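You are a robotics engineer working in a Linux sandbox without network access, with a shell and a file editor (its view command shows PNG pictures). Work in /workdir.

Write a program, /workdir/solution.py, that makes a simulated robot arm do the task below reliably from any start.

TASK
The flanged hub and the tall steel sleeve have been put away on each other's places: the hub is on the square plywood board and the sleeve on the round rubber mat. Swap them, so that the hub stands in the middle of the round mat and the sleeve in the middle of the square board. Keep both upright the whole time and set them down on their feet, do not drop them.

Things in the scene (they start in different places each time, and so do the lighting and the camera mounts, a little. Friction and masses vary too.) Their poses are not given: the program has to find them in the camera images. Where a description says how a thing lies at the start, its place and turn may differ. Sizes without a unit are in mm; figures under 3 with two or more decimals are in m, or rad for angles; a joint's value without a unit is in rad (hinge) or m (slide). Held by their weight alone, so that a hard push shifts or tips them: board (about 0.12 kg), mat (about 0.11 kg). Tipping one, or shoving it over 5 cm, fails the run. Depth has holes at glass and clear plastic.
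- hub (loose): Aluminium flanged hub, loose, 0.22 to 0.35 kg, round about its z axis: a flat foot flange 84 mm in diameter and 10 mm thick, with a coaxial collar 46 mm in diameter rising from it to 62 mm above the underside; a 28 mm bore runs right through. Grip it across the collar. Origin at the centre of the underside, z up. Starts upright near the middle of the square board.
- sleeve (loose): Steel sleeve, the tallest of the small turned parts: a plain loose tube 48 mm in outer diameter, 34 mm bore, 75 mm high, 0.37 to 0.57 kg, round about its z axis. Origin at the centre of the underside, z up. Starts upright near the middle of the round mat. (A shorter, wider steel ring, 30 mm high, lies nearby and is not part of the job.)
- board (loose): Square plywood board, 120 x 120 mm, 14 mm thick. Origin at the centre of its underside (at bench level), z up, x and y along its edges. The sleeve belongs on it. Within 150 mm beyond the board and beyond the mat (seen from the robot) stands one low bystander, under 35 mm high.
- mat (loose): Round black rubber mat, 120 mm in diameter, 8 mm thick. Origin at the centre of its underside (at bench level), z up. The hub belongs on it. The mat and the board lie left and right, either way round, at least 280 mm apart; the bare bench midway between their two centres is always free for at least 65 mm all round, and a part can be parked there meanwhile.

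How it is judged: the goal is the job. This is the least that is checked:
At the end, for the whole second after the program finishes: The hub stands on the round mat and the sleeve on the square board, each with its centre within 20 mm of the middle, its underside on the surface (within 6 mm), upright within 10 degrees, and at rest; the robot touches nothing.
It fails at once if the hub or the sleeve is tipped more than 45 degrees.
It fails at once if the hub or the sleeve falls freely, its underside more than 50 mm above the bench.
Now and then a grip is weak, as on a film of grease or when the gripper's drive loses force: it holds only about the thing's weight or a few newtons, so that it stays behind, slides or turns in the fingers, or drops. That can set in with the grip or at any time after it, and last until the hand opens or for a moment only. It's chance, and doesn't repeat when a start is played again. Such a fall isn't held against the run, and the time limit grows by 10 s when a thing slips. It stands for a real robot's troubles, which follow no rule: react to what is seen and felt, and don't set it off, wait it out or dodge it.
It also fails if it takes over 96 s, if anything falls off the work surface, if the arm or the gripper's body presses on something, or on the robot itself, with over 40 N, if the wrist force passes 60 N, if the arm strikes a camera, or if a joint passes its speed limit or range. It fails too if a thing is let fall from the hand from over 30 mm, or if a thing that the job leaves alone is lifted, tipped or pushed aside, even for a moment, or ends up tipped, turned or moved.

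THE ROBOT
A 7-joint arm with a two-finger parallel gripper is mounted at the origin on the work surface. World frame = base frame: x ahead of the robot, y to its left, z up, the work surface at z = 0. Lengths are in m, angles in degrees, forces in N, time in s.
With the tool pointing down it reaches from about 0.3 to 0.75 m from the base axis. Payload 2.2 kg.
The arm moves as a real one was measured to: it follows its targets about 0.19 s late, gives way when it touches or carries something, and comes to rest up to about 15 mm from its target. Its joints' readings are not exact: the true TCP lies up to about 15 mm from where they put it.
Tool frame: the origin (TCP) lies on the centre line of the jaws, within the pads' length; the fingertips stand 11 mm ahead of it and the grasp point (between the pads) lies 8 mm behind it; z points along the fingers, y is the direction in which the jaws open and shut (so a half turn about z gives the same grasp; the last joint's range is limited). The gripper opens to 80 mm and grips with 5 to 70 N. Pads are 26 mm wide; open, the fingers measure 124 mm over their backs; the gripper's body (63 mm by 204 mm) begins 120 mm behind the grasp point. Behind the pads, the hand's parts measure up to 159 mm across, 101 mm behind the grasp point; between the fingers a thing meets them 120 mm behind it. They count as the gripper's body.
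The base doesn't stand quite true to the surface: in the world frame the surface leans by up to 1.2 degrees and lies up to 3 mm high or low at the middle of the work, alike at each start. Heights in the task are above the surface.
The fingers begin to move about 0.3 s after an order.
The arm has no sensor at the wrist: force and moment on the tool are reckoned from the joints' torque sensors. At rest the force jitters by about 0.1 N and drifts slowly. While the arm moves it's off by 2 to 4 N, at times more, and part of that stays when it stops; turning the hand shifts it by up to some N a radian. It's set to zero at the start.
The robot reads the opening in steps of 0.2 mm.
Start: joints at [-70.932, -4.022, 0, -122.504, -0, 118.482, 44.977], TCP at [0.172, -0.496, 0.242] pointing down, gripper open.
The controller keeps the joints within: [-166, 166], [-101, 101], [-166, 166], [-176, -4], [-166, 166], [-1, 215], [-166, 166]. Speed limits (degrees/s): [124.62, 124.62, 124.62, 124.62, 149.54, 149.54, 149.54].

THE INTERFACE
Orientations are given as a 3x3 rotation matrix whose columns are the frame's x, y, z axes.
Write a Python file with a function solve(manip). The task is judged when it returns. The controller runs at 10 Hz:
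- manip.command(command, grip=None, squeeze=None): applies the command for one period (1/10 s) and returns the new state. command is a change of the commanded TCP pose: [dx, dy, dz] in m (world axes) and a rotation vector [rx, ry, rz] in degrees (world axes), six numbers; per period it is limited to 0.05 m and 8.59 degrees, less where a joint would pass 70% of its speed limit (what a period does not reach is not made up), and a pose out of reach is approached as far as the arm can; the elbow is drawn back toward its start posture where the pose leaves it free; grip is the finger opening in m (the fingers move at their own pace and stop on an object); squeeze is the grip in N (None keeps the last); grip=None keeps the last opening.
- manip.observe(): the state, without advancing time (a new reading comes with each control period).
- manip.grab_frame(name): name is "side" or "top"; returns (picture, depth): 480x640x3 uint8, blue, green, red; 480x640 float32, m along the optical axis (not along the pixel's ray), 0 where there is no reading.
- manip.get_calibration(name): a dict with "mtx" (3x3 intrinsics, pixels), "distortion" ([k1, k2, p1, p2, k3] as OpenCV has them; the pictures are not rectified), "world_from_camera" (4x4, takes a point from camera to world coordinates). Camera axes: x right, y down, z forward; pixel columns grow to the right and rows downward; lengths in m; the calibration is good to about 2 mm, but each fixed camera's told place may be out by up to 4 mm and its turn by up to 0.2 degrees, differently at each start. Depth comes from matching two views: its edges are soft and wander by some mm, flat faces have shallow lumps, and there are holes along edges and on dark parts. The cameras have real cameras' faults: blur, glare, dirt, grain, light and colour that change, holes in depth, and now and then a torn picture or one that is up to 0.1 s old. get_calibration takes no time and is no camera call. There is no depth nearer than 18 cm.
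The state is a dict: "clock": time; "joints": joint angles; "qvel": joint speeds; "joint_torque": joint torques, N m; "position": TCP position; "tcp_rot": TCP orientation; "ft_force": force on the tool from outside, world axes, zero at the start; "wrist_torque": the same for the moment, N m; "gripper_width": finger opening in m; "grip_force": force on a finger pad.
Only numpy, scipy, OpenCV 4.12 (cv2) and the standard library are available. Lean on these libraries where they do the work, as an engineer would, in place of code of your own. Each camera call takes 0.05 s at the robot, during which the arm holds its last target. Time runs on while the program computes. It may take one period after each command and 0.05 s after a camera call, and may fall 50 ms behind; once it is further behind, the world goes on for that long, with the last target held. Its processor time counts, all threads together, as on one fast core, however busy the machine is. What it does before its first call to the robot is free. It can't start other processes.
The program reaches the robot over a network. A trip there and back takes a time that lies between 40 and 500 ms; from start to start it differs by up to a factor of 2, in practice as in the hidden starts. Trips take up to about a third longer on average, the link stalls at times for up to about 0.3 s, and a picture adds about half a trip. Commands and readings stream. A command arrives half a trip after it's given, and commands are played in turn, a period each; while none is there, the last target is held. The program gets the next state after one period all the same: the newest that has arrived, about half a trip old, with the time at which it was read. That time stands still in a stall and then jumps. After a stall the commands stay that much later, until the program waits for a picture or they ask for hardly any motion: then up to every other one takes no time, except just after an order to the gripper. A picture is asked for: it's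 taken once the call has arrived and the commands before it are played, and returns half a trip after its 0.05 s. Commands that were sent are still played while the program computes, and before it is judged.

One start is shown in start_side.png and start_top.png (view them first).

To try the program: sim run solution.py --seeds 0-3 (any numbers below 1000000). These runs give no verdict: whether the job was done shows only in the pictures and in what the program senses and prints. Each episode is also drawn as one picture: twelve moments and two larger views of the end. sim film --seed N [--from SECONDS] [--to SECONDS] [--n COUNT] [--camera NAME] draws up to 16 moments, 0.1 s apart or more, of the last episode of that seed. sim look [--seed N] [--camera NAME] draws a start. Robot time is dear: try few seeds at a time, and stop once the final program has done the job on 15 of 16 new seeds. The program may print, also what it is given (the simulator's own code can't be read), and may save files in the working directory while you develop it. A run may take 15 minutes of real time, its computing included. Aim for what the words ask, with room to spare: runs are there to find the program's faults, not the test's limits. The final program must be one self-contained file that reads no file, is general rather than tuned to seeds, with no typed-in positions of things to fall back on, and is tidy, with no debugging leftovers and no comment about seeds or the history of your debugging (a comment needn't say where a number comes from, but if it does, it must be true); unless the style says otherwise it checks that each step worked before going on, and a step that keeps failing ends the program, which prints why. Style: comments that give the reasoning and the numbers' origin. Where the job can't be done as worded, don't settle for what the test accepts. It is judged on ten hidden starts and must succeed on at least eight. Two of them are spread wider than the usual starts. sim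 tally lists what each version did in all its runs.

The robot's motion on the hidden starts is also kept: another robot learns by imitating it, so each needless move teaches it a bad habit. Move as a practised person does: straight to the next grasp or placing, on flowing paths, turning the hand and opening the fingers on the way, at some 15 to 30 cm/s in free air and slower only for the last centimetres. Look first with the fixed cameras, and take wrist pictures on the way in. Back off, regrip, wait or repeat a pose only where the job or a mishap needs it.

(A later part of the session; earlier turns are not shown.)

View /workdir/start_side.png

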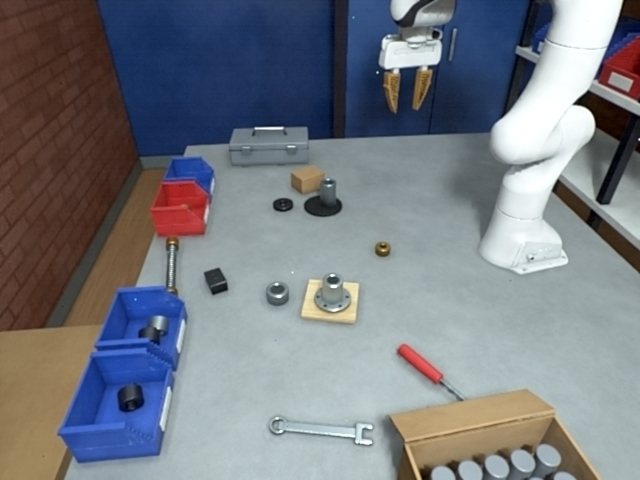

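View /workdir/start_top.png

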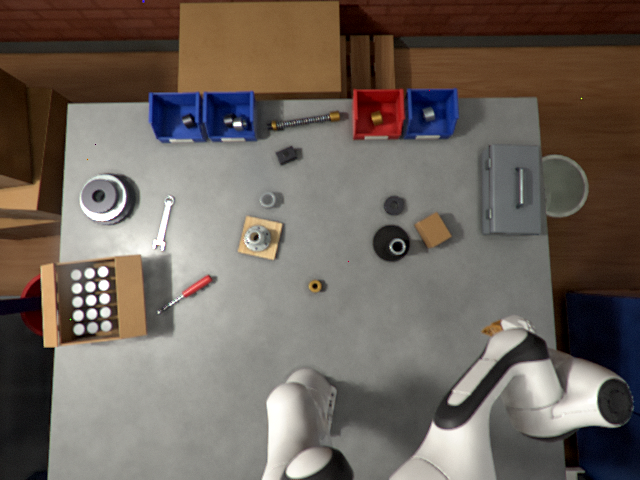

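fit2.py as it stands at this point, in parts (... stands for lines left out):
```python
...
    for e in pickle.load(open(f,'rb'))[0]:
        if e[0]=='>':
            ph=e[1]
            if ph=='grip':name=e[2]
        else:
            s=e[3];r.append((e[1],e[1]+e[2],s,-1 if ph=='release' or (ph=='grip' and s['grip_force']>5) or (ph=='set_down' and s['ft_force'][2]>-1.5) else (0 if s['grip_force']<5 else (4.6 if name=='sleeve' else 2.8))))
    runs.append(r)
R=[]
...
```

```bash
cd /workdir; cat > fit3.py <<'E'
exec(open('fit2.py').read().split('def build')[0])
def build(r,wid):
    g=r['g'];c=r['c'];er=g*[1,1,0];er/=np.linalg.norm(er,axis=1)[:,None];ez=er*0+[0,0,1];et=np.cross(ez,er)
    d=np.diff(g,axis=0,prepend=g[:1]);d=np.stack([(d*e).sum(1) for e in(er,et,ez)],1)
    S=[];sg=np.zeros(3)
    for x in d:
        n=np.linalg.norm(x)
        if n>0:sg=sg+(x/n-sg)*min(1,n/wid)
        S.append(sg)
    S=np.array(S);i=np.arange(9,len(g)-3);t=r['t'];i=i[(abs(t[i]-t[i-8]-.8)<.06)&(r['w'][i]>=0)]
    s=(S[i-4]+S[i-3])/2;w=r['w'][i,None];er,et,ez=er[i],et[i],ez[i]
    F=[c[i-k]-c[i-4] for k in(2,3,5,6,7)]+[er,er*s[:,:1],er*s[:,2:],er*w,et,et*s[:,1:2],et*s[:,2:],ez,ez*s[:,:1],ez*s[:,2:],ez*w]
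    return np.stack(F,2),r['p'][i]-c[i-4],np.linalg.norm((c[i-2]-c[i-7])[:,:2],axis=1)/.5
for wid in(.002,.005,.01,.02,.04):
    X,Y,V=(np.concatenate(z) for z in zip(*[build(r,wid) for r in R]))
    W=np.where(V<.06,1,.3)[:,None]
    w=np.linalg.lstsq((X*W[...,None]).reshape(-1,X.shape[2]),(Y*W).ravel(),rcond=None)[0];res=Y-X@w
    print(wid,w[:5],'r',w[5:9]*1e3,'t',w[9:12]*1e3,'z',w[12:]*1e3,'rms',res.std(0)*1e3,'slow',np.sqrt((res[V<.06]**2).mean(0))*1e3,abs(res[V<.06]).max(0)*1e3)
E
python3 fit3.py
```

```text
0.002 [ 0.35 -0.43  0.33  0.06 -0.12] r [-3.52 -2.28  2.81 -0.27] t [-1.49  0.93 -0.3 ] z [-3.03  1.6  -2.33 -0.82] rms [5.22 4.5  2.67] slow [2.73 2.05 2.17] [5.65 4.56 5.07]
0.005 [ 0.34 -0.41  0.29  0.09 -0.13] r [-3.43 -2.43  3.02 -0.24] t [-1.54  0.87 -0.46] z [-3.1   1.61 -2.65 -0.86] rms [5.22 4.47 2.62] slow [2.7  2.01 2.1 ] [5.61 4.54 5.25]
0.01 [ 0.33 -0.4   0.23  0.15 -0.17] r [-3.3  -2.72  3.15 -0.23] t [-1.46  0.13 -0.58] z [-3.14  1.53 -2.96 -0.92] rms [5.2  4.48 2.61] slow [2.71 1.98 2.08] [5.84 4.83 5.53]
0.02 [ 0.3  -0.36  0.13  0.27 -0.23] r [-2.98 -3.18  3.74 -0.21] t [-1.31 -0.94 -0.79] z [-3.27  1.32 -3.84 -1.01] rms [5.15 4.48 2.57] slow [2.64 1.93 1.98] [5.85 5.34 6.28]
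0.04 [ 0.25 -0.3   0.08  0.34 -0.27] r [-2.36 -3.66  5.4  -0.22] t [-1.26 -1.34 -1.39] z [-3.64  1.35 -5.51 -1.04] rms [5.   4.56 2.58] slow [2.56 1.9  1.99] [6.29 5.52 7.21]
```

```bash
cd /workdir; python3 - <<'E'
s=open('solution.py').read()
def cut(a,b,new):
    global s
    i=s.index(a);j=s.index(b,i);s=s[:i]+new+s[j:]
def rep(a,b):
    global s
    assert s.count(a)==1,a
    s=s.replace(a,b)
rep('''PALM_Z = -0.128         # the gripper's body begins 120 mm behind the grasp point
''','''PALM_Z = -0.128         # the gripper's body begins 120 mm behind the grasp point

# How far friction and load keep the arm short of its target, fitted to logged moves (2.7 mm rms
# is left). Rows: outward from the base, round it, up. Columns: always, heading outward,
# heading up, per newton carried.
SHORTFALL = 1e-3 * np.array([[3.3, 2.7, -3.1, 0.25],
                             [1.5, 0.0, 0.0, 0.0],
                             [3.1, -1.5, 3.0, 0.95]])
''')
rep('''    centre: np.ndarray = None
''','''    centre: np.ndarray = None
    contrast: float = 0.0           # of its outline when first seen, with nothing in the way
''')
rep('''    height: float
    home''','''    height: float
    weight: float           # N, the middle of its range
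    home''')
rep("0.062, self.mat","0.062, 2.8, self.mat");rep("0.075, self.board","0.075, 4.6, self.board")
cut("        self.trim = np.zeros(3)  ","        self.yaw = np.deg",'''        self.commanded = self.goal
        self.recent = [self.goal] * 7   # the last goals, oldest first
        self.heading = np.zeros(3)      # direction of the last centimetre of travel
        self.trim = np.zeros(3)         # feedback on what SHORTFALL leaves over
''')
rep("self.holding = None             # the opening while a part is held","self.held = None                # the part that hangs in the fingers")
cut("    def step(self, goal=None","    def settle",'''    def step(self, goal=None, yaw=None, touching=False, **gripper):
        """One period. While `touching`, an error is the contact's doing and is not corrected."""
        goal = self.goal if goal is None else goal
        yaw = self.yaw if yaw is None else yaw
        if not touching:
            self._correct(goal)
        outward = at_height(goal, 0) / distance(goal, [0, 0])
        axes = np.array([outward, [-outward[1], outward[0], 0], [0, 0, 1]])
        load = self.held.weight if self.held else 0
        shortfall = SHORTFALL @ [1, self.heading @ outward, self.heading[2], load] @ axes
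        command = goal + shortfall + self.trim
        self.state = self.manip.command([*(command - self.commanded), 0, 0, yaw - self.yaw],
                                        **gripper)
        self.goal, self.commanded, self.yaw = goal, command, yaw
        self.recent = self.recent[1:] + [goal]
        if self.held and self.width < 2 * self.held.radius - 2 * PAD_GIVE:
            raise Slipped

    def _correct(self, goal):
        move = goal - self.goal
        length = np.linalg.norm(move)
        self.heading += (move - self.heading * length) / max(length, 0.010)
        # A reading answers to a goal 0.2 to 0.6 s old, depending on the link, so only its
        # distance from that stretch of the path is an error. With this much delay, a gain of
        # 0.15 a period settles without ringing.
        trail = interpolate(np.linspace(0, 4, 81), np.arange(5), np.array(self.recent[:5]))
        error = trail[np.argmin(np.linalg.norm(trail - self.position, axis=1))] - self.position
        change = 0.15 * np.clip(error, -0.008, 0.008)
        if distance(trail[0], trail[-1]) > 0.025:
            # At speed the error in plan is mostly lag, and the old trim belongs to another place.
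            change[:2] = -0.15 * self.trim[:2]
        self.trim = np.clip(self.trim + change, -0.020, 0.020)

    def follow(self, goals, yaw=None):
        """Go through the goals, turning the hand during the middle of the way."""
        start = self.yaw
        turn = 0 if yaw is None else yaw - start
        for goal, u in zip(goals, np.clip(np.linspace(-0.25, 1.25, len(goals)), 0, 1)):
            self.step(goal, start + turn * u * u * (3 - 2 * u))

''')
cut("    def settle","# ------------------------------------------------------------------------------------ the job",'''    def settle(self):
        """Wait until the arm has all but stopped at its goal, where a picture is sharp."""
        for _ in range(30):
            before = self.state
            self.step()
            elapsed = self.state["clock"] - before["clock"]     # zero while the link stalls
            moved = np.linalg.norm(self.position - before["position"])
            if moved < 0.04 * elapsed and np.linalg.norm(self.position - self.goal) < 0.015:
                return
        raise Failure("the arm does not reach its goal")

    def wait_for_fingers(self, done):
        """Hold still until `done()`; 2 s covers the fingers' delay, their travel and a stall."""
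        for _ in range(20):
            self.step(touching=True)
            if done():
                return True
        return False


''')
rep("SQUEEZE = 50.0 ","PAD_GIVE = 0.008        # the opening reads short of a gripped diameter; up to 5 mm was seen\nSQUEEZE = 50.0 ")
rep("found.append((part, support, centre, above[:2], aside[:2]))","support.contrast = contrast\n            found.append((part, support, centre, above[:2], aside[:2]))")
cut("    def find(self","    # ---- planning",'''    def find(self, parts, within):
        """Look for parts with either camera; the arm withdraws only if it hides one from both."""
        missing = list(parts)
        for attempt in range(TRIES + 1):
            if attempt == 2:
                self.withdraw()
            for camera in (self.side, self.top):
                camera.shoot()
                missing = [part for part in missing if not self.locate(part, camera, within)]
                if not missing:
                    return
        raise Failure(f"the {missing[0].name} is not seen standing upright")

    def recheck_supports(self):
        """A falling part can nudge the board or the mat: follow those that are in full view."""
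        self.top.shoot()
        for support in (self.board, self.mat):
            contrast, centre = self.top.match_support(support, support.centre - self.top_shift)
            if contrast > 0.85 * support.contrast:
                support.centre = centre + self.top_shift

''')
cut("    def reach(self","def solve(manip)",'''    def reach(self, part):
        """Bring the open fingers down round the part, and order them shut as they arrive."""
        arm = self.arm
        yaw = self.choose_yaw(part, part.place)
        above = self.tcp_for(at_height(part.place, self.travel_height(arm.goal, part.place)))
        corners = [arm.goal, above]
        if arm.goal[2] < above[2] - 0.005:
            corners.insert(1, at_height(arm.goal, above[2]))
        if part.left_at is not None:
            # The same reading gives the same true pose, so no picture is needed.
            corners[-1] = at_height(part.left_at, above[2])
            path = polyline(corners + [part.left_at], HOVER)
            goals = schedule(path, FAST, NEAR, above[2] - part.left_at[2])
            part.left_at = None
        else:
            arm.follow(schedule(polyline(corners, HOVER), FAST), yaw)
            arm.settle()
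            self.sight(part)
            grasp = self.tcp_for(at_height(part.place, part.top - GRIP_DEPTH))
            # The sideways correction is over before the fingertips pass the part's top.
            lined_up = at_height(grasp, min(arm.goal[2], grasp[2] + GRIP_DEPTH + 0.015))
            goals = schedule(polyline([arm.goal, lined_up, grasp], 0.010), NEAR)
        # The fingers start 0.3 s after the order and travel as long again: the arm is there first.
        arm.follow(goals[:-1], yaw)
        arm.step(goals[-1], grip=0.0, squeeze=SQUEEZE)
        for _ in range(3):
            arm.step()

    def sight(self, part):
        """Measure the fingers and the part below them in one side picture."""
        for _ in range(TRIES + 1):
            self.side.shoot()
            error = self.side.hand_error(self.arm.manip.observe())
            if error is not None and self.locate(part, self.side, 0.04):
                self.hand_errors.append((part.place, error))
                return
        raise Failure(f"the side camera does not show the fingers over the {part.name}")

    def gripped(self, part):
        """Wait for the jaws to shut; True if they press firmly at the part's diameter."""
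        arm = self.arm
        firm = arm.wait_for_fingers(lambda: arm.state["grip_force"] > SQUEEZE / 2)
        return firm and abs(arm.width - 2 * part.radius) < PAD_GIVE

    def carry(self, part, target):
        """Lift, cross and lower in one movement; True if the surface is felt where expected."""
        arm = self.arm
        route, height = self.choose_route(part, target)
        hang = [0, 0, part.height - GRIP_DEPTH]         # from the underside to the fingertips
        level = np.array([self.tcp_for(at_height(point, height) + hang) for point in route])
        level[:, :2] += np.linspace(1, 0, len(level))[:, None] * (arm.goal - level[0])[:2]
        down = self.tcp_for(target + hang)
        path = polyline([arm.goal, *resample(level, 0.03), down + [0, 0, 0.004]], 0.012)
        goals = schedule(path, CARRYING, NEAR * 2 / 3, level[-1, 2] - down[2], exit_speed=TOUCH)
        # Reaching 14 mm further finds the surface whatever the errors, and keeps the fingertips
        # off the hub's flange (22 mm below them) should the part slide up in a weak grip.
        creep = [down + [0, 0, dz] for dz in np.arange(0.001, -0.015, -TOUCH * PERIOD)]
        descent = np.flatnonzero(distance(goals, down) > 0.001).max(initial=0) + 1
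        arm.held = part
        arm.follow(goals[:descent], self.choose_yaw(part, target))
        felt = self.lower([*goals[descent:], *creep])
        return felt and abs(arm.position[2] - down[2]) < 0.008

    def lower(self, goals):
        """Go down through the goals until the surface takes the part; False if it isn't felt."""
        arm = self.arm
        forces = [arm.state["ft_force"][2]]
        for count, goal in enumerate(goals + [goals[-1]] * 6):
            before = arm.state
            arm.step(goal)
            forces.append(arm.state["ft_force"][2])
            push = forces[-1] - np.median(forces[:max(1, len(forces) - 2)])
            sunk = before["position"][2] - arm.position[2]
            stopped = count > 5 and sunk < TOUCH / 3 * (arm.state["clock"] - before["clock"])
            # The force reading wanders by up to 4 N in motion, so a smaller push counts only
            # if the hand has stopped sinking too.
            if push > 7 or (push > 3.5 and stopped):
                return True
        return False

    def release(self, part):
        """Stop pressing down, open the hand, and wait until the pads are off the part."""
        arm = self.arm
        arm.held = None
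        arm.trim[2] = 0
        arm.step(at_height(arm.goal, arm.position[2]), touching=True, grip=OPEN)
        if not arm.wait_for_fingers(lambda: arm.width > 2 * part.radius + 0.003):
            raise Failure("the gripper does not open")

    def rise(self):
        """Take the fingers straight up, clear of both parts."""
        arm = self.arm
        clear = self.tcp_for(at_height(arm.goal, self.travel_height(arm.goal, arm.goal) + 0.01))
        clear = at_height(arm.goal, max(clear[2], arm.goal[2] + 0.002))
        arm.follow(schedule(polyline([arm.goal, clear], 0), FAST))
        arm.settle()

    def withdraw(self):
        """Take the hand up and part of the way back to its start, out of the cameras' view."""
        arm = self.arm
        up = arm.goal + [0, 0, 0.10]
        away = at_height(up + 0.6 * (self.start - up), up[2])
        arm.follow(schedule(polyline([arm.goal, up, away], 0.05), FAST))
        arm.settle()

    def move(self, part, target):
        """Take a part to a place. After a mishap, see where it stands and return False."""
        arm = self.arm
        self.reach(part)
        try:
            if self.gripped(part):
                as_planned = self.carry(part, target)
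                part.place, left_at = target, arm.position
                self.release(part)
                if as_planned:
                    part.left_at = left_at
                    return True
                print(f"the {part.name} did not touch down as expected")
            else:
                print(f"no firm grip on the {part.name}")
                self.release(part)
        except Slipped:
            print(f"the {part.name} slipped out of the hand")
            arm.held = None
            part.place = at_height(arm.position, 0)
            arm.step(grip=OPEN)     # the hand is on its way up by the time the fingers move
        self.rise()
        self.recheck_supports()
        self.find([part], 0.25)
        return False

    def next_move(self):
        """(part, target), or None when both parts are thought to be at home."""
        astray = sorted((part for part in self.parts if part.off_home > GOOD_ENOUGH),
                        key=lambda part: distance(part.place, self.arm.goal))
        for part in astray:
            if distance(self.other(part).place, part.home.centre) > ROOM:
                return part, at_height(part.home.centre, part.home.thickness)
        if not astray:
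            return None
        # Each blocks the other's place: the nearer one is parked midway, unless a mishap has
        # left the other in the way there.
        midway = at_height((self.board.centre + self.mat.centre) / 2, 0.0)
        return min(astray, key=lambda part: distance(part.place, midway) > ROOM), midway

    def run(self):
        self.survey()
        setbacks = 0
        while setbacks <= TRIES + 1:
            move = self.next_move()
            if move:
                setbacks += not self.move(*move)
                continue
            self.rise()
            self.find(self.parts, 0.10)
            if not self.next_move():
                print("done:", ", ".join(f"the {p.name} is {1000 * p.off_home:.0f} mm from the "
                                         f"middle of the {p.home.name}" for p in self.parts))
                return
            setbacks += 1
        raise Failure("the parts keep slipping or missing their places")


''')
rep("TRIES = 3\n","ROOM = 0.086            # between the parts' centres: both their feet and 20 mm\nTRIES = 3\n")
rep("def schedule(points, speed, last_speed, last_stretch, exit_speed=0.0):","def schedule(points, speed, last_speed=np.inf, last_stretch=0.0, exit_speed=0.0):")
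rep("                part.place = at_height(place, base)\n","                part.place, part.left_at = at_height(place, base), None\n")
open('solution.py','w').write(s)
s=open('tail.py').read()
s=s.replace("'grip','carry','set_down'","'gripped','carry','lower'").replace("self.trim.copy(),self.state","self.commanded-self.goal,self.state")
open('tail.py','w').write(s)
s=open('fit2.py').read()
s=s.replace("ph=='grip':","ph.startswith('grip'):").replace("(ph=='grip' and","(ph.startswith('grip') and").replace("ph=='set_down'","ph in('set_down','lower')")
open('fit2.py','w').write(s)
E
cat solution.py tail.py > dbg.py; sim run dbg.py --seeds 0-1; python3 show.py $(ls logs/1_*|head -1)
```

```text
seed 0: ran (32.62 s, 0.17 s of it while the program computed)
  peaks (forces smoothed over 0.04 s; joint_speed as a share of its limit): {'wrist_N': 8.22, 'joint_speed': 0.23}
  printed:
    the hub slipped out of the hand
    done: the hub is 9 mm from the middle of the mat, the sleeve is 4 mm from the middle of the board
    logs/2_7861.pkl
seed 1: ran (27.35 s, 0.17 s of it while the program computed)
  peaks (forces smoothed over 0.04 s; joint_speed as a share of its limit): {'wrist_N': 9.35, 'joint_speed': 0.34}
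  printed:
    done: the hub is 8 mm from the middle of the mat, the sleeve is 8 mm from the middle of the board
    logs/1_7863.pkl
seed 0 drawn, picture: /workdir/pics/film_14_0.png
seed 1 drawn, picture: /workdir/pics/film_14_1.png
2 run
> reach hub
0.63 [ 173.2 -492.7  239.9] [-2.2 -1.9  0.7] tr [ 2.5 -2.5  3.1] F [-0.1  0.1 -0.1] w80.6 g0.0
0.74 [ 179.6 -487.0  237.9] [-8.6 -7.6  2.6] tr [ 2.5 -2.4  3.0] F [-0.0 -0.2  0.1] w80.6 g0.0
0.83 [ 190.4 -477.5  234.7] [-19.3 -17.1   5.9] tr [ 2.5 -2.3  2.9] F [-0.2  0.0  0.1] w80.6 g0.0
0.95 [ 205.6 -464.2  230.1] [-31.9 -29.4  10.4] tr [ 2.7 -2.3  2.9] F [-1.3  0.8  0.4] w80.6 g0.0
1.05 [ 224.8 -447.3  224.3] [-44.7 -42.9  15.0] tr [ 2.7 -2.2  2.7] F [-1.3 -0.9  1.4] w80.6 g0.0
1.15 [ 245.2 -429.4  218.2] [-53.6 -52.5  17.2] tr [ 2.9 -2.2  2.5] F [-0.2 -0.1  0.1] w80.6 g0.0
1.25 [ 265.5 -411.6  212.0] [-57.6 -57.8  17.6] tr [ 3.1 -2.1  2.4] F [0.3 0.5 1.2] w80.6 g0.0
1.34 [ 285.9 -393.7  205.9] [-60.0 -61.7  18.0] tr [ 3.3 -2.1  2.4] F [ 0.5 -0.6  1.8] w80.6 g0.0
1.45 [ 306.2 -375.8  199.7] [-57.8 -60.6  17.3] tr [ 3.6 -2.0  2.5] F [0.4 0.3 0.2] w80.6 g0.0
1.55 [ 326.5 -357.9  193.6] [-57.0 -59.7  17.3] tr [ 3.8 -1.9  2.7] F [1.6 1.3 0.5] w80.6 g0.0
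1.64 [ 346.9 -340.0  187.5] [-58.4 -60.3  18.1] tr [ 4.0 -1.8  2.8] F [0.7 1.6 0.6] w80.6 g0.0
1.75 [ 367.2 -322.2  181.3] [-57.7 -58.5  18.2] tr [ 4.2 -1.7  2.8] F [ 0.2  0.2 -0.2] w80.6 g0.0
1.83 [ 387.6 -304.3  175.2] [-62.5 -61.5  20.2] tr [ 4.4 -1.5  2.8] F [-1.7  0.1 -0.4] w80.6 g0.0
1.94 [ 407.9 -286.4  169.1] [-63.0 -59.5  21.8] tr [ 4.6 -1.4  2.7] F [1.0 0.7 1.1] w80.6 g0.0
2.04 [ 428.3 -268.5  162.9] [-64.4 -58.7  23.9] tr [ 4.8 -1.2  2.3] F [0.0 1.7 0.7] w80.6 g0.0
2.14 [ 448.6 -250.7  156.8] [-65.1 -57.6  25.1] tr [ 5.0 -1.0  1.6] F [-0.4  0.4 -0.7] w80.6 g0.0
2.25 [ 468.9 -232.8  150.7] [-64.9 -54.1  23.8] tr [ 5.1 -0.9  0.8] F [ 1.4  1.9 -0.4] w80.6 g0.0
2.35 [ 489.3 -214.9  144.5] [-66.4 -51.9  22.7] tr [ 5.3 -0.7  0.0] F [ 0.8  1.7 -1.2] w80.6 g0.0
2.44 [ 509.6 -197.0  138.4] [-68.9 -52.0  22.7] tr [ 5.4 -0.5 -0.5] F [-0.0  2.7 -0.3] w80.6 g0.0
2.54 [ 528.9 -180.1  132.6] [-68.8 -50.9  22.2] tr [ 5.5 -0.3 -1.1] F [-0.7  1.6 -0.7] w80.6 g0.0
2.64 [ 544.0 -166.8  128.0] [-64.5 -46.7  20.5] tr [ 5.6 -0.1 -1.5] F [ 0.2  1.6 -0.2] w80.6 g0.0
2.74 [ 554.8 -157.3  124.7] [-55.7 -38.9  17.5] tr [ 5.6 -0.0 -1.9] F [-0.3  1.2 -1.5] w80.6 g0.0
2.85 [ 561.3 -151.7  122.8] [-42.1 -26.5  12.7] tr [ 5.6  0.0 -2.3] F [ 0.4  1.6 -0.2] w80.6 g0.0
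2.94 [ 563.5 -149.7  122.1] [-29.5 -14.9   8.0] tr [ 5.6  0.1 -2.5] F [-0.9  2.0 -0.5] w80.6 g0.0
3.05 [ 563.5 -149.7  122.1] [-15.7  -2.3   2.7] tr [ 5.6  0.1 -2.6] F [1.3 1.9 0.4] w80.6 g0.0
3.14 [ 563.5 -149.7  122.1] [-7.9  4.2 -0.7] tr [ 5.6  0.1 -2.5] F [ 1.0  3.0 -0.2] w80.6 g0.0
3.25 [ 563.5 -149.7  122.1] [-3.3  6.4 -3.1] tr [ 5.6  0.1 -2.4] F [ 1.4  2.1 -0.4] w80.6 g0.0
3.33 [ 563.5 -149.7  122.1] [-2.1  5.3 -3.8] tr [ 5.6  0.1 -1.9] F [ 0.1  1.8 -0.1] w80.6 g0.0
> sight hub
> hand_error 
> err [1.2 5.7 0.0]
> locate hub
> loc True side [ 562.9 -148.9   14.0]
3.67 [ 563.3 -150.3  119.7] [-1.2  1.6 -1.2] tr [ 6.2 -0.8 -1.7] F [ 0.8  2.4 -0.2] w80.6 g0.0
3.77 [ 562.7 -151.8  113.0] [-0.5  3.4  5.6] tr [ 6.8 -1.1 -1.9] F [ 0.8  2.8 -0.6] w80.6 g0.0
3.88 [ 562.1 -153.4  105.0] [-0.0  4.7 13.4] tr [ 7.1 -1.3 -1.6] F [ 0.8  3.0 -0.3] w80.6 g0.0
3.98 [ 561.8 -154.3   97.0] [-0.3  4.2 20.3] tr [ 7.4 -1.6 -1.5] F [0.4 2.9 0.4] w80.6 g0.0
4.07 [ 561.7 -154.6   88.9] [-0.3  3.1 25.5] tr [ 7.7 -1.7 -1.5] F [ 0.4  3.3 -0.1] w80.6 g0.0
4.17 [ 561.7 -154.6   80.8] [ 0.2  1.2 26.9] tr [ 7.9 -1.7 -1.6] F [ 0.5  2.6 -0.2] w80.6 g0.0
4.28 [ 561.7 -154.6   72.7] [ 1.0 -0.2 26.0] tr [ 8.0 -1.6 -1.6] F [-0.2  2.3 -0.6] w80.6 g0.0
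4.38 [ 561.7 -154.6   64.5] [ 1.6 -0.7 25.9] tr [ 7.9 -1.5 -1.6] F [-1.0  2.2 -1.3] w80.6 g0.0
4.47 [ 561.7 -154.6   57.6] [ 2.4 -0.6 24.0] tr [ 7.6 -1.4 -1.6] F [-0.9  0.4 -1.3] w80.6 g0.0
4.58 [ 561.7 -154.6   55.1] [ 3.0 -0.3 18.1] tr [ 7.3 -1.3 -1.6] F [ 0.5  1.1 -1.2] w80.6 g0.0
4.67 [ 561.7 -154.6   55.1] [ 3.2  0.0 10.2] tr [ 6.8 -1.3 -1.6] F [-0.4  0.8 -0.4] w80.6 g0.0
4.78 [ 561.7 -154.6   55.1] [3.0 0.2 2.8] tr [ 6.3 -1.3 -1.6] F [-0.1  1.6 -0.6] w80.6 g0.0
4.88 [ 561.7 -154.6   55.1] [ 2.7  0.1 -0.9] tr [ 5.9 -1.3 -1.6] F [0.6 1.2 0.5] w80.6 g0.0
> gripped hub
4.97 [ 561.7 -154.6   55.1] [ 2.6 -0.3 -2.2] tr [ 5.9 -1.3 -1.6] F [0.4 0.7 0.4] w76.4 g0.0
5.08 [ 561.7 -154.6   55.1] [ 2.6 -0.8 -2.4] tr [ 5.9 -1.3 -1.6] F [0.3 0.8 0.8] w67.3 g0.0
5.18 [ 561.7 -154.6   55.1] [ 2.6 -1.3 -2.6] tr [ 5.9 -1.3 -1.6] F [0.4 1.3 1.4] w56.5 g0.0
5.28 [ 561.7 -154.6   55.1] [ 3.1 -1.5 -2.5] tr [ 5.9 -1.3 -1.6] F [1.3 1.7 1.1] w47.3 g0.3
5.38 [ 561.7 -154.6   55.1] [ 3.3 -1.6 -2.5] tr [ 5.9 -1.3 -1.6] F [-0.3  2.1  3.9] w43.3 g49.9
> carry hub
5.47 [ 561.7 -154.6   58.0] [ 3.4 -1.6 -5.3] tr [ 4.4 -0.8  3.1] F [-0.5  2.1  4.4] w43.3 g49.9
5.58 [ 561.7 -154.6   66.2] [  3.4  -1.6 -13.5] tr [0.3 0.4 7.0] F [-0.5  2.1  4.2] w43.3 g49.9
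5.68 [ 561.7 -154.2   79.1] [  3.5  -1.9 -26.2] tr [-1.0  0.9  8.1] F [-0.0  1.9  0.1] w43.3 g49.8
5.78 [ 561.9 -147.4   86.6] [  3.6  -8.9 -32.8] tr [-1.1  1.0  7.9] F [ 0.0  1.4 -2.1] w43.3 g49.8
5.88 [ 562.2 -133.0   87.5] [  3.9 -23.8 -29.0] tr [0.2 0.9 6.2] F [-0.2  1.0 -3.3] w43.3 g49.8
5.98 [ 562.6 -113.3   87.8] [  3.9 -43.0 -19.0] tr [-0.3  1.3  6.0] F [-2.2  0.4 -2.6] w43.3 g49.8
6.08 [563.1 -92.1  88.2] [  4.0 -59.3  -9.5] tr [-0.9  1.7  5.9] F [ 0.4 -0.2 -0.9] w43.3 g49.8
6.17 [563.5 -71.0  88.6] [  4.4 -70.0  -4.8] tr [-1.7  1.5  6.1] F [-0.9 -0.4 -2.0] w43.3 g49.8
6.28 [564.0 -49.8  88.9] [  3.6 -71.5  -4.1] tr [-0.8  1.6  6.5] F [-1.7  0.9 -3.6] w43.3 g49.8
6.38 [564.5 -28.7  89.3] [  2.1 -69.9  -5.6] tr [-0.0  1.7  6.9] F [-1.0  0.3 -3.0] w43.3 g49.8
6.48 [565.0  -7.5  89.7] [  0.9 -67.2  -6.8] tr [0.6 1.8 7.5] F [ 1.8  0.7 -4.2] w43.3 g49.8
6.58 [565.4  13.6  90.0] [  0.7 -67.3  -6.8] tr [1.2 1.9 8.3] F [ 2.1  2.3 -3.7] w43.3 g49.8
6.68 [565.9  34.8  90.4] [  1.3 -64.9  -6.1] tr [1.6 2.0 9.1] F [ 0.9  1.6 -2.5] w43.3 g49.8
6.78 [566.3  54.2  90.7] [  2.0 -65.0  -5.3] tr [2.0 2.1 9.8] F [ 1.0  0.9 -2.4] w43.3 g49.8
6.88 [566.6  68.2  91.0] [  2.1 -56.1  -4.5] tr [ 2.4  2.2 10.3] F [ 1.7  1.9 -3.3] w43.3 g49.8
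6.97 [566.8  76.7  90.7] [  1.5 -47.0  -3.6] tr [ 2.8  2.2 10.7] F [ 2.8  1.8 -2.2] w43.3 g49.8
7.08 [566.9  81.8  88.1] [  0.3 -30.5  -0.4] tr [ 3.7  2.3 10.5] F [ 1.4  0.3 -3.4] w43.3 g49.8
> lower 
7.18 [567.0  84.3  83.1] [ -0.2 -16.1   5.6] tr [4.9 2.5 9.9] F [-0.3  1.3 -3.5] w43.3 g49.8
7.28 [567.0  84.7  77.3] [-0.4 -6.4 12.3] tr [5.5 2.6 9.7] F [-0.1  0.8 -2.8] w43.3 g49.8
7.38 [567.0  84.7  71.6] [-0.9 -1.4 18.2] tr [5.9 2.6 9.5] F [-0.1  0.3 -1.8] w43.3 g49.8
7.47 [567.0  84.7  65.8] [-1.7  0.8 22.7] tr [6.1 2.6 9.2] F [-0.8  0.4 -1.9] w43.3 g49.8
7.58 [567.0  84.7  60.0] [-3.7  0.8 23.9] tr [6.4 2.1 8.9] F [-0.5  0.8 -1.6] w43.3 g49.8
7.67 [567.0  84.7  54.2] [-5.5 -0.3 24.5] tr [6.9 1.9 8.8] F [ 0.6  0.5 -2.1] w43.3 g49.8
7.78 [567.0  84.7  49.3] [-6.0 -1.1 23.2] tr [7.8 2.0 8.8] F [ 1.3  0.8 -1.0] w43.3 g49.8
7.88 [567.0  84.7  46.3] [-5.7 -1.6 19.2] tr [8.7 2.1 8.8] F [ 1.4  0.3 -1.9] w43.3 g49.8
7.98 [567.0  84.7  43.3] [-5.4 -1.7 16.1] tr [9.5 2.4 8.8] F [ 2.1 -0.4 -1.3] w43.3 g49.8
8.07 [567.0  84.7  40.3] [-4.9 -1.6 14.2] tr [10.3  2.6  8.8] F [ 1.5  0.7 -1.3] w43.3 g49.8
8.17 [567.0  84.7  37.3] [-4.1 -1.5 13.5] tr [11.1  2.9  8.8] F [ 2.0  0.7 -1.1] w43.3 g49.8
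8.28 [567.0  84.7  34.3] [-3.0 -1.3 13.4] tr [11.7  3.1  8.8] F [ 0.9  0.7 -1.3] w43.3 g49.8
8.38 [567.0  84.7  31.3] [-1.9 -1.1 13.9] tr [12.1  3.3  8.8] F [ 0.9  0.2 -0.8] w43.3 g49.8
8.48 [567.0  84.7  31.3] [-0.6 -1.0 12.2] tr [12.4  3.4  8.8] F [0.8 0.8 0.5] w43.3 g49.8
8.57 [567.0  84.7  31.3] [ 0.6 -1.0 11.9] tr [12.5  3.6  8.8] F [-1.7  0.1  6.0] w43.3 g49.9
> release hub
8.68 [567.0  84.7  43.2] [ 1.8 -0.9  0.0] tr [11.8  3.5  0.1] F [-0.7  0.6  3.1] w43.3 g49.9
8.78 [567.0  84.7  43.2] [ 2.3 -0.9  0.1] tr [11.8  3.5  0.1] F [-0.7  0.8  2.8] w43.3 g49.9
8.88 [567.0  84.7  43.2] [ 2.6 -0.8  0.2] tr [11.8  3.5  0.1] F [-0.8  0.9  2.3] w43.3 g49.9
8.98 [567.0  84.7  43.2] [ 2.6 -0.8  0.2] tr [11.8  3.5  0.1] F [-0.8  1.2  2.0] w43.3 g49.9
9.07 [567.0  84.7  43.2] [ 2.6 -0.9  0.0] tr [11.8  3.5  0.1] F [-0.1  0.6  0.6] w46.8 g0.5
9.18 [567.0  84.7  43.2] [ 2.7 -1.4 -0.1] tr [11.8  3.5  0.1] F [0.3 0.4 1.7] w55.7 g0.0
> reach sleeve
9.28 [567.0  84.7  46.0] [ 3.2 -1.8 -2.7] tr [9.7 3.5 1.8] F [0.2 1.1 1.6] w66.5 g0.0
9.38 [567.0  84.7  53.9] [  3.4  -1.9 -10.5] tr [5.7 3.2 5.2] F [-0.0  0.7  1.7] w75.5 g0.0
9.47 [567.0  84.7  67.3] [  3.6  -1.8 -23.8] tr [4.3 3.3 6.1] F [0.2 0.8 1.7] w79.5 g0.0
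9.57 [567.0  84.7  86.0] [  4.1  -1.2 -41.8] tr [3.7 3.6 6.1] F [0.4 1.2 1.2] w80.0 g0.0
9.68 [567.0  85.3 107.4] [  6.2  -0.9 -58.5] tr [3.1 3.8 6.1] F [1.2 1.3 0.4] w80.0 g0.0
9.78 [567.2  92.1 122.4] [  7.5  -7.3 -63.1] tr [2.7 3.9 5.7] F [-1.2  1.2  0.7] w80.0 g0.0
9.88 [567.7 106.9 129.4] [  6.9 -22.0 -53.5] tr [3.2 4.3 4.0] F [-1.2  0.9 -1.4] w80.0 g0.0
9.98 [568.4 128.6 130.0] [  6.3 -42.4 -31.2] tr [3.4 4.6 2.7] F [-0.4 -0.3 -1.6] w80.0 g0.0
10.08 [569.2 154.6 130.0] [  5.4 -63.1 -11.9] tr [2.3 4.6 2.6] F [ 1.8 -0.7  1.3] w80.0 g0.0
10.18 [570.0 181.1 130.0] [  4.4 -78.9  -0.9] tr [1.2 4.6 2.6] F [ 2.5 -1.0  2.1] w80.0 g0.0
10.28 [570.8 207.5 130.0] [  2.5 -86.1   3.2] tr [1.5 4.5 2.3] F [ 1.6 -1.5  0.3] w80.0 g0.0
10.38 [571.7 233.9 130.0] [ -1.6 -84.4   3.5] tr [1.8 4.5 1.8] F [0.8 0.3 0.8] w80.0 g0.0
10.47 [572.4 258.0 130.0] [ -4.7 -84.5   3.0] tr [2.0 4.4 1.2] F [1.8 1.8 0.7] w80.0 g0.0
10.57 [573.0 276.7 130.0] [ -6.8 -74.7   2.6] tr [2.2 4.3 0.7] F [ 0.5  1.8 -0.7] w80.0 g0.0
10.68 [573.4 290.1 130.0] [ -7.5 -56.6   2.1] tr [2.4 4.3 0.3] F [ 0.7  0.4 -0.4] w80.0 g0.0
10.78 [573.6 298.0 130.0] [ -7.3 -42.4   1.6] tr [ 2.5  4.2 -0.0] F [0.7 0.5 0.7] w80.0 g0.0
10.88 [573.7 300.8 130.0] [ -6.7 -23.7   0.5] tr [ 2.7  4.1 -0.3] F [3.2 1.6 0.1] w80.0 g0.0
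10.98 [573.7 300.8 130.0] [-5.7 -9.4 -0.7] tr [ 2.8  4.0 -0.4] F [ 1.5  2.0 -0.3] w80.0 g0.0
11.08 [573.7 300.8 130.0] [-4.6 -0.5 -1.8] tr [ 2.9  3.9 -0.3] F [ 1.7  2.6 -0.4] w80.0 g0.0
11.18 [573.7 300.8 130.0] [-3.4  3.4 -2.7] tr [2.9 3.9 0.0] F [ 1.8  1.8 -0.8] w80.0 g0.0
11.28 [573.7 300.8 130.0] [-2.4  3.8 -3.1] tr [3.5 3.3 0.4] F [ 1.3  0.8 -1.1] w80.0 g0.0
> sight sleeve
> hand_error 
> err [-5.6  2.3 -6.0]
> locate sleeve
> loc True side [575.4 307.3   8.0]
11.61 [575.4 301.8 127.9] [-1.7  0.3 -0.0] tr [4.5 3.2 0.2] F [ 1.9  0.7 -0.8] w80.0 g0.0
11.72 [579.4 304.1 121.6] [-5.6 -2.1  6.4] tr [ 5.9  3.7 -0.9] F [ 1.9  0.5 -0.9] w80.0 g0.0
11.81 [580.9 305.0 113.1] [-6.7 -2.9 14.8] tr [ 5.8  3.4 -0.9] F [ 1.4  0.3 -1.0] w80.0 g0.0
11.91 [580.9 305.0 104.3] [-5.3 -2.6 22.2] tr [ 5.6  3.2 -0.7] F [ 1.6  0.0 -0.5] w80.0 g0.0
12.02 [580.9 305.0  95.5] [-3.3 -1.8 26.1] tr [ 5.6  3.1 -0.7] F [ 2.4 -0.5 -0.1] w80.0 g0.0
12.12 [580.9 305.0  86.8] [-3.3 -2.0 26.8] tr [ 5.8  3.2 -0.5] F [ 2.1 -0.1  0.5] w80.0 g0.0
12.21 [580.9 305.0  78.9] [-4.0 -2.7 26.0] tr [ 6.2  3.5 -0.4] F [1.9 0.5 0.1] w80.0 g0.0
12.31 [580.9 305.0  76.0] [-4.0 -2.8 19.6] tr [ 6.8  3.9 -0.4] F [1.0 0.6 1.3] w80.0 g0.0
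12.41 [580.9 305.0  76.0] [-3.5 -2.6 10.8] tr [ 7.4  4.3 -0.4] F [0.5 0.2 0.9] w80.0 g0.0
12.52 [580.9 305.0  76.0] [-3.1 -2.5  2.8] tr [ 7.9  4.7 -0.4] F [0.1 1.1 2.1] w80.0 g0.0
12.61 [580.9 305.0  76.0] [-3.0 -2.5 -1.5] tr [ 8.4  5.1 -0.4] F [0.1 1.6 1.9] w80.0 g0.0
> gripped sleeve
12.71 [580.9 305.0  76.0] [-2.4 -2.3 -2.8] tr [ 8.4  5.1 -0.4] F [-0.0  1.8  2.3] w76.0 g0.0
12.79 [580.9 305.0  76.0] [-1.4 -1.9 -2.2] tr [ 8.4  5.1 -0.4] F [-0.7  1.8  2.1] w68.4 g0.0
12.91 [580.9 305.0  76.0] [-0.1 -1.3 -1.0] tr [ 8.4  5.1 -0.4] F [0.1 1.7 1.6] w56.8 g0.0
13.01 [580.9 305.0  76.0] [ 1.7 -0.8 -0.1] tr [ 8.4  5.1 -0.4] F [ 1.9  1.4 -1.6] w46.8 g7.0
13.12 [580.9 305.0  76.0] [ 1.9 -0.7 -0.4] tr [ 8.4  5.1 -0.4] F [-0.7  0.5  2.9] w44.9 g49.6
> carry sleeve
13.22 [580.9 305.0  79.0] [ 1.9 -0.7 -3.5] tr [7.5 4.8 5.8] F [-0.9  0.3  4.2] w44.9 g49.6
13.31 [580.9 305.0  87.6] [  1.9  -0.7 -12.1] tr [3.9 3.2 9.5] F [-1.1  0.5  4.7] w44.9 g49.6
13.41 [580.9 305.0 101.5] [  2.1  -0.6 -25.8] tr [ 3.1  3.0 10.2] F [-2.0 -0.2  2.9] w44.9 g49.5
13.52 [578.3 301.2 111.2] [  4.8   3.4 -35.0] tr [ 2.1  2.8 10.5] F [ 0.2  1.4 -2.9] w45.2 g49.5
13.62 [571.0 290.5 112.7] [ 12.9  14.3 -33.6] tr [2.8 3.4 8.9] F [ 0.1  1.0 -5.0] w45.2 g49.5
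13.71 [560.2 274.8 112.4] [ 23.9  29.6 -25.7] tr [2.8 3.6 8.5] F [ 0.7  2.2 -5.0] w45.2 g49.5
13.82 [548.3 256.8 112.0] [ 36.0  45.3 -13.3] tr [2.4 3.6 8.4] F [ 2.6  2.5 -4.9] w45.2 g49.5
13.90 [536.6 238.5 111.5] [45.9 58.4 -6.3] tr [2.0 4.1 8.4] F [ 1.6  4.1 -5.0] w45.2 g49.6
14.02 [525.5 220.0 111.0] [46.3 61.8 -3.4] tr [2.0 3.8 8.6] F [ 1.9  2.7 -4.5] w45.2 g49.5
14.11 [515.1 201.1 110.4] [45.4 64.8 -3.9] tr [2.1 3.6 9.3] F [ 1.4  1.9 -4.4] w45.2 g49.5
14.22 [505.5 181.7 109.8] [41.8 63.3 -5.0] tr [ 2.2  3.4 10.1] F [ 2.6  2.6 -5.1] w45.2 g49.5
14.30 [497.0 161.8 109.1] [40.6 66.2 -5.2] tr [ 2.4  3.2 11.0] F [-0.2  1.4 -5.6] w45.2 g49.5
14.41 [489.8 141.4 108.3] [35.7 64.3 -4.5] tr [ 2.7  3.1 12.0] F [-0.3  1.9 -4.9] w45.2 g49.5
14.52 [484.1 120.6 107.5] [29.9 62.9 -2.9] tr [ 3.0  2.9 12.9] F [-0.2  2.1 -5.5] w45.2 g49.5
14.61 [480.2  99.3 106.7] [25.1 65.2 -1.2] tr [ 3.3  2.8 13.5] F [ 1.5  2.6 -5.3] w45.2 g49.5
14.72 [478.2  77.8 105.9] [18.1 64.0  0.5] tr [ 3.7  2.6 13.9] F [ 1.6  1.7 -4.0] w45.2 g49.5
14.82 [478.2  56.2 105.0] [11.3 64.3  1.9] tr [ 4.2  2.4 14.0] F [ 0.8  1.6 -4.4] w45.2 g49.5
14.91 [480.2  34.7 104.2] [ 4.7 66.0  3.1] tr [ 4.6  2.2 13.9] F [-1.0  3.1 -4.5] w45.2 g49.5
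15.02 [483.9  13.4 103.4] [-2.6 63.8  3.9] tr [ 5.0  1.9 13.6] F [ 0.6 -0.1 -4.6] w45.2 g49.5
15.12 [489.2  -7.6 102.7] [-9.0 63.0  4.4] tr [ 5.3  1.7 13.2] F [-0.8 -0.9 -3.6] w45.2 g49.5
15.22 [495.9 -28.1 102.0] [-14.7  61.9   4.7] tr [ 5.7  1.4 12.8] F [ 0.9  0.8 -6.0] w45.2 g49.5
15.32 [503.8 -48.3 101.4] [-20.8  60.5   5.4] tr [ 5.9  1.1 12.3] F [ 1.3  1.5 -6.6] w45.2 g49.5
15.41 [512.6 -68.0 100.9] [-28.2  61.3   6.3] tr [ 6.1  0.9 11.6] F [ 0.8  1.5 -5.1] w45.2 g49.5
15.51 [522.1 -87.5 100.4] [-34.8  60.8   7.4] tr [ 6.3  0.6 10.9] F [ 0.8  0.3 -5.5] w45.2 g49.5
15.61 [ 532.1 -106.6  100.0] [-38.6  60.7   8.2] tr [ 6.4  0.4 10.0] F [-0.4  0.5 -5.9] w45.2 g49.5
15.72 [ 541.4 -123.5   99.7] [-38.3  57.0   8.1] tr [6.5 0.2 9.0] F [-0.5  1.3 -5.3] w45.2 g49.5
15.81 [ 548.0 -135.2   99.4] [-36.1  52.4   7.1] tr [6.5 0.0 7.9] F [-0.0  1.7 -5.9] w45.2 g49.5
15.92 [ 551.7 -141.9   98.4] [-29.0  41.2   6.1] tr [ 6.8 -0.1  6.7] F [-1.3  2.4 -5.9] w45.2 g49.5
16.02 [ 553.9 -145.8   94.7] [-20.8  28.8   7.6] tr [ 7.5 -0.4  5.3] F [-1.2  0.4 -3.4] w45.2 g49.5
> lower 
16.11 [ 554.8 -147.3   89.1] [-13.7  16.9  11.0] tr [ 7.9 -0.5  4.4] F [ 0.0 -1.2 -3.5] w45.2 g49.5
16.20 [ 554.8 -147.4   83.2] [-8.0  6.6 14.3] tr [ 7.8 -0.5  4.1] F [-0.4 -0.5 -3.7] w45.2 g49.5
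16.32 [ 554.8 -147.4   77.3] [-3.6 -1.5 15.5] tr [ 7.7 -0.5  4.2] F [ 0.4  0.9 -3.7] w45.2 g49.5
16.41 [ 554.8 -147.4   72.2] [-2.8 -3.8 15.5] tr [ 7.7 -0.5  4.2] F [ 0.2 -0.4 -3.7] w45.2 g49.5
16.52 [ 554.8 -147.4   69.2] [-3.7 -3.3 11.8] tr [8.1 0.1 4.2] F [-0.2  0.6 -4.1] w45.2 g49.5
16.61 [ 554.8 -147.4   66.2] [-5.2 -1.8  9.4] tr [8.7 0.6 4.2] F [-0.3  1.4 -3.9] w45.2 g49.5
16.70 [ 554.8 -147.4   63.2] [-4.3 -1.1 10.0] tr [9.4 0.9 4.2] F [-0.6  0.5 -2.1] w44.9 g49.6
16.81 [ 554.8 -147.4   60.2] [-3.4 -1.1 12.8] tr [10.1  1.1  4.2] F [-2.1  0.8  3.0] w44.9 g49.6
> release sleeve
16.91 [ 554.8 -147.4   73.0] [-3.3 -1.1 -0.1] tr [9.0 1.3 0.1] F [-3.2  0.7  5.1] w44.9 g49.6
16.99 [ 554.8 -147.4   73.0] [-3.3 -1.1 -0.1] tr [9.0 1.3 0.1] F [-3.8  0.5  6.8] w44.9 g49.6
17.12 [ 554.8 -147.4   73.0] [-3.0 -1.1 -0.0] tr [9.0 1.3 0.1] F [-3.2  0.4  4.3] w44.9 g49.6
17.21 [ 554.8 -147.4   73.0] [-2.8 -1.0  0.1] tr [9.0 1.3 0.1] F [-2.7  0.5  2.6] w44.9 g49.6
17.32 [ 554.8 -147.4   73.0] [-2.6 -0.8  0.1] tr [9.0 1.3 0.1] F [-0.9  0.8  0.9] w47.3 g2.1
17.42 [ 554.8 -147.4   73.0] [-1.4  0.4  0.3] tr [9.0 1.3 0.1] F [-0.6  1.2  0.6] w55.9 g0.0
> reach hub
17.50 [ 554.8 -147.4   76.0] [-0.6  1.6 -2.5] tr [7.4 1.8 1.9] F [-0.3  1.1  0.6] w63.9 g0.0
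17.61 [ 554.8 -147.4   84.8] [ -0.1   2.6 -11.2] tr [3.8 2.5 5.5] F [-0.5  1.3  0.8] w74.9 g0.0
17.72 [ 554.8 -147.4   99.6] [  0.2   2.8 -25.9] tr [3.3 2.2 5.9] F [-0.6  1.5  0.4] w79.5 g0.0
17.82 [ 554.9 -145.4  118.9] [  1.0   0.6 -44.4] tr [3.2 1.8 5.9] F [-0.6  1.7  0.2] w80.0 g0.0
17.92 [ 555.5 -135.3  131.5] [  2.6 -10.0 -53.0] tr [3.4 1.4 5.4] F [ 0.0  1.7 -0.3] w80.0 g0.0
18.01 [ 556.5 -116.4  135.5] [  3.5 -29.0 -48.1] tr [4.5 0.7 3.8] F [-0.9  1.5 -1.2] w80.0 g0.0
18.11 [558.0 -90.9 135.5] [  3.3 -53.1 -32.4] tr [4.5 0.4 3.1] F [ 0.7 -0.1 -0.1] w80.0 g0.0
18.22 [559.5 -63.1 135.5] [  3.5 -74.5 -13.7] tr [3.6 0.1 3.1] F [ 0.2 -2.6  1.9] w80.0 g0.0
18.31 [561.0 -35.4 135.5] [  3.9 -90.4  -2.8] tr [3.6 0.4 3.4] F [ 0.6 -2.6  1.3] w80.0 g0.0
18.42 [562.6  -7.7 135.5] [  5.8 -95.4   2.2] tr [3.6 0.7 3.5] F [-0.3 -0.6  1.3] w80.0 g0.0
18.51 [564.1  20.0 135.5] [  5.9 -97.4   1.2] tr [3.7 1.0 3.1] F [-0.7  0.3 -0.2] w80.0 g0.0
18.62 [565.4  43.7 135.5] [  5.4 -87.6  -1.2] tr [3.7 1.2 2.8] F [ 0.9  0.6 -0.7] w80.0 g0.0
18.71 [566.4  61.4 135.0] [  4.9 -77.3  -1.5] tr [3.8 1.5 2.9] F [ 1.7 -0.1 -0.5] w80.0 g0.0
18.82 [567.0  72.5 131.0] [  4.2 -57.2   2.4] tr [4.7 1.7 2.3] F [ 1.1  0.8 -1.0] w80.0 g0.0
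18.92 [567.3  78.8 124.8] [  2.7 -38.2   8.7] tr [5.6 1.9 1.6] F [1.3 0.1 0.9] w80.0 g0.0
19.01 [567.5  82.4 116.7] [  0.9 -23.4  16.9] tr [6.1 2.1 1.3] F [ 1.1 -0.3  0.2] w80.0 g0.0
19.12 [567.6  83.6 107.9] [ -1.1 -10.2  25.0] tr [6.2 2.2 1.4] F [0.6 0.2 0.0] w80.0 g0.0
19.21 [567.6  83.7  98.9] [-3.0 -4.0 31.0] tr [6.2 2.2 1.1] F [0.5 0.2 0.9] w80.0 g0.0
19.32 [567.6  83.7  90.0] [-3.9 -1.0 33.3] tr [6.2 2.2 0.6] F [1.7 0.5 0.4] w80.0 g0.0
19.41 [567.6  83.7  81.1] [-3.2 -0.2 34.5] tr [6.7 1.8 0.4] F [ 2.2 -0.3 -0.4] w80.0 g0.0
19.51 [567.6  83.7  72.1] [-2.1  0.1 33.8] tr [7.2 1.7 0.4] F [ 1.6 -0.5  0.1] w80.0 g0.0
19.62 [567.6  83.7  63.2] [-0.9  0.4 32.1] tr [7.5 1.7 0.4] F [ 0.9 -0.2  0.0] w80.0 g0.0
19.69 [567.6  83.7  54.3] [-0.2  0.7 33.8] tr [7.6 1.6 0.4] F [-0.8 -0.3  0.4] w80.0 g0.0
19.81 [567.6  83.7  46.2] [ 0.8  1.0 31.2] tr [7.7 1.5 0.5] F [-0.2 -0.8 -0.5] w80.0 g0.0
19.89 [567.6  83.7  43.2] [ 1.4  1.2 26.9] tr [7.5 1.4 0.5] F [ 0.3 -0.7 -1.0] w80.0 g0.0
20.01 [567.6  83.7  43.2] [ 1.9  1.5 16.8] tr [7.3 1.2 0.4] F [ 0.7 -0.2 -0.8] w80.0 g0.0
20.11 [567.6  83.7  43.2] [2.1 1.5 8.6] tr [7.0 1.0 0.5] F [ 0.3  0.1 -1.5] w80.0 g0.0
20.22 [567.6  83.7  43.2] [1.9 1.4 2.1] tr [6.7 0.7 0.5] F [-0.2  0.3 -1.1] w80.0 g0.0
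> gripped hub
20.31 [567.6  83.7  43.2] [ 1.6  1.2 -0.4] tr [6.7 0.7 0.5] F [ 0.1  0.2 -1.8] w78.3 g0.0
20.42 [567.6  83.7  43.2] [ 1.8  1.0 -0.7] tr [6.7 0.7 0.5] F [ 0.4  0.4 -1.5] w69.2 g0.0
20.51 [567.6  83.7  43.2] [ 1.9  0.8 -0.7] tr [6.7 0.7 0.5] F [ 0.3  0.2 -1.5] w60.1 g0.0
20.61 [567.6  83.7  43.2] [ 2.0  0.7 -0.7] tr [6.7 0.7 0.5] F [ 0.3 -0.0 -1.2] w50.2 g0.0
20.72 [567.6  83.7  43.2] [ 2.3  0.7 -0.5] tr [6.7 0.7 0.5] F [-0.2 -0.6 -0.3] w43.3 g49.7
> carry hub
20.81 [567.6  83.7  46.2] [ 2.3  0.6 -3.5] tr [5.3 0.5 5.0] F [-0.5 -0.6 -0.0] w43.3 g49.7
20.92 [567.6  83.7  54.7] [  2.6   0.6 -11.8] tr [ 1.2 -0.2  8.7] F [-1.1 -0.5  0.9] w41.8 g50.0
21.01 [567.6  83.7  69.0] [  2.6   0.6 -26.1] tr [ 0.2 -0.4  9.3] F [-0.6 -0.4 -0.5] w41.8 g50.0
21.11 [567.6  84.0  84.6] [  3.1   0.4 -40.7] tr [-0.2 -0.5  9.4] F [-0.1 -1.0 -4.0] w41.8 g50.0
21.22 [568.2  90.3  93.0] [  3.9  -6.0 -45.1] tr [ 0.4 -0.4  8.5] F [ 1.2 -1.1 -5.4] w41.8 g50.0
21.32 [569.5 104.5  94.4] [  3.2 -20.3 -37.5] tr [2.1 0.0 6.3] F [ 0.6  0.6 -4.2] w41.8 g50.0
21.41 [571.3 124.4  95.2] [  1.0 -40.1 -25.7] tr [1.5 0.1 6.0] F [ 0.8  0.0 -3.0] w41.8 g50.0
21.52 [573.2 145.8  96.0] [ -1.3 -58.4 -11.8] tr [0.8 0.2 6.0] F [ 0.3  0.3 -1.6] w41.8 g50.0
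21.62 [575.0 167.2  96.7] [ -3.4 -70.8  -4.7] tr [0.2 0.1 6.3] F [ 0.8 -0.7 -1.3] w41.8 g50.0
21.71 [576.7 188.7  97.4] [ -5.8 -77.7  -2.9] tr [0.8 0.6 6.5] F [-0.2 -0.2 -2.6] w41.8 g50.0
21.81 [578.4 210.1  98.0] [ -9.3 -77.9  -2.1] tr [1.3 1.1 6.5] F [ 1.6  0.9 -2.4] w41.8 g50.0
21.91 [579.9 231.6  98.5] [-12.1 -75.7  -1.3] tr [1.7 1.6 6.3] F [-0.6  0.8 -2.7] w41.8 g50.0
22.02 [581.5 253.0  99.0] [-13.3 -72.2  -0.5] tr [2.0 2.0 6.2] F [-0.3  0.4 -3.9] w41.8 g50.0
22.11 [582.9 274.5  99.5] [-13.4 -73.6  -0.0] tr [2.3 2.4 5.9] F [ 0.7  0.9 -2.7] w41.8 g50.0
22.21 [584.2 293.4  99.8] [-12.8 -71.3   0.2] tr [2.5 2.7 5.6] F [ 0.5  0.0 -3.3] w41.8 g50.0
22.32 [585.1 306.5 100.0] [-11.5 -61.8   0.3] tr [2.7 2.9 5.4] F [ 1.0  0.2 -2.4] w41.8 g50.0
22.42 [585.5 314.0  99.2] [-10.3 -48.3   1.3] tr [3.2 3.3 4.8] F [ 0.3  0.9 -2.7] w41.8 g50.0
22.52 [585.8 318.4  95.5] [ -9.1 -33.0   4.8] tr [4.0 3.8 3.8] F [ 0.4  1.1 -1.4] w41.8 g50.0
> lower 
22.62 [585.9 320.1  90.0] [ -7.9 -18.3   9.7] tr [4.6 4.1 3.0] F [-0.3  2.8 -1.9] w41.8 g50.0
22.72 [585.9 320.1  84.1] [-6.6 -7.1 14.0] tr [4.8 4.3 2.8] F [ 0.4  2.9 -2.5] w41.8 g50.0
22.81 [585.9 320.1  78.2] [-5.2 -1.1 16.9] tr [4.9 4.3 2.9] F [ 1.5  2.4 -1.7] w41.8 g50.0
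22.92 [585.9 320.1  72.4] [-4.4  1.4 17.0] tr [5.0 4.4 2.8] F [ 1.9  2.8 -1.5] w41.8 g50.0
23.01 [585.9 320.1  67.3] [-4.8  1.1 16.2] tr [5.7 4.2 2.8] F [ 0.7  2.7 -1.4] w41.8 g50.0
23.12 [585.9 320.1  64.3] [-5.9 -0.0 12.4] tr [6.4 4.0 2.8] F [ 0.5  2.5 -1.3] w41.8 g50.0
23.21 [585.9 320.1  61.3] [-6.7 -1.2 10.2] tr [7.3 4.0 2.8] F [ 1.2  2.7 -1.8] w41.8 g50.0
23.32 [585.9 320.1  58.3] [-6.6 -2.0  7.9] tr [8.3 4.2 2.8] F [ 1.1  1.7 -1.9] w41.8 g50.0
23.42 [585.9 320.1  55.3] [-5.9 -2.4  6.9] tr [9.3 4.5 2.8] F [ 1.5  1.6 -2.1] w41.8 g50.0
23.52 [585.9 320.1  52.3] [-5.1 -2.6  6.9] tr [10.2  4.8  2.8] F [ 1.5  2.0 -2.0] w41.8 g50.0
23.62 [585.9 320.1  49.3] [-4.3 -2.7  8.1] tr [10.9  5.2  2.8] F [-3.9 -0.2  4.2] w41.8 g50.0
23.71 [585.9 320.1  49.3] [-3.8 -2.4  8.2] tr [11.6  5.6  2.8] F [-1.7  0.8  3.5] w41.8 g50.0
> release hub
23.81 [585.9 320.1  57.5] [-3.8 -2.4 -0.0] tr [11.0  5.3  0.1] F [-2.1  0.6  4.3] w41.8 g50.0
23.92 [585.9 320.1  57.5] [-3.8 -2.4 -0.1] tr [11.0  5.3  0.1] F [-2.6  0.3  4.9] w41.8 g50.0
24.01 [585.9 320.1  57.5] [-3.7 -2.4 -0.0] tr [11.0  5.3  0.1] F [-2.0  0.8  3.2] w41.8 g50.0
24.11 [585.9 320.1  57.5] [-2.9 -2.1  0.1] tr [11.0  5.3  0.1] F [-1.1  1.1  1.2] w41.8 g50.0
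24.21 [585.9 320.1  57.5] [-2.1 -2.0  0.1] tr [11.0  5.3  0.1] F [-1.0  1.1  0.9] w43.7 g13.2
24.31 [585.9 320.1  57.5] [-1.3 -2.4 -0.3] tr [11.0  5.3  0.1] F [-0.1  1.7 -0.3] w51.9 g0.5
> rise 
24.40 [585.9 320.1  60.5] [ 0.1 -2.2 -3.5] tr [9.5 4.7 1.9] F [ 0.7  2.4 -0.1] w60.8 g0.0
24.51 [585.9 320.1  69.3] [  1.7  -2.0 -11.8] tr [6.2 3.2 5.6] F [ 0.8  2.4 -0.1] w71.5 g0.0
24.61 [585.9 320.1  84.1] [  2.4  -1.8 -26.2] tr [5.5 3.3 6.1] F [0.9 2.1 0.1] w78.7 g0.0
24.72 [585.9 320.1 104.9] [  3.5  -1.1 -45.7] tr [5.1 3.6 6.1] F [ 0.6  2.6 -0.2] w80.0 g0.0
24.82 [585.9 320.1 125.6] [  5.3   0.2 -62.2] tr [4.6 3.7 6.1] F [ 0.5  1.7 -1.3] w80.0 g0.0
24.92 [585.9 320.1 140.4] [  7.3   1.5 -66.7] tr [3.8 3.7 6.1] F [ 1.2  1.7 -1.5] w80.0 g0.0
25.01 [585.9 320.1 149.2] [  8.1   1.9 -59.9] tr [2.7 3.5 6.1] F [ 2.2  1.4 -1.5] w80.0 g0.0
25.11 [585.9 320.1 152.3] [  8.6   2.0 -41.2] tr [1.5 3.2 6.1] F [ 2.5  2.4 -0.0] w80.0 g0.0
25.21 [585.9 320.1 152.3] [  8.3   1.8 -20.1] tr [0.3 2.9 6.1] F [1.2 2.2 2.5] w80.0 g0.0
25.32 [585.9 320.1 152.3] [ 7.1  1.3 -3.8] tr [-0.9  2.6  6.1] F [1.3 2.2 1.7] w80.0 g0.0
25.41 [585.9 320.1 152.3] [6.1 0.9 2.9] tr [-2.0  2.4  6.1] F [0.5 1.4 0.7] w80.0 g0.0
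25.51 [585.9 320.1 152.3] [5.6 0.9 4.4] tr [-2.9  2.3  5.7] F [ 1.3  2.1 -0.1] w80.0 g0.0
> find 
> locate hub
> loc True side [574.5 316.7   8.0]
> locate sleeve
> loc False side [ 556.0 -141.7   14.0]
> locate sleeve
> loc True top [ 548.1 -139.7   14.0]
```

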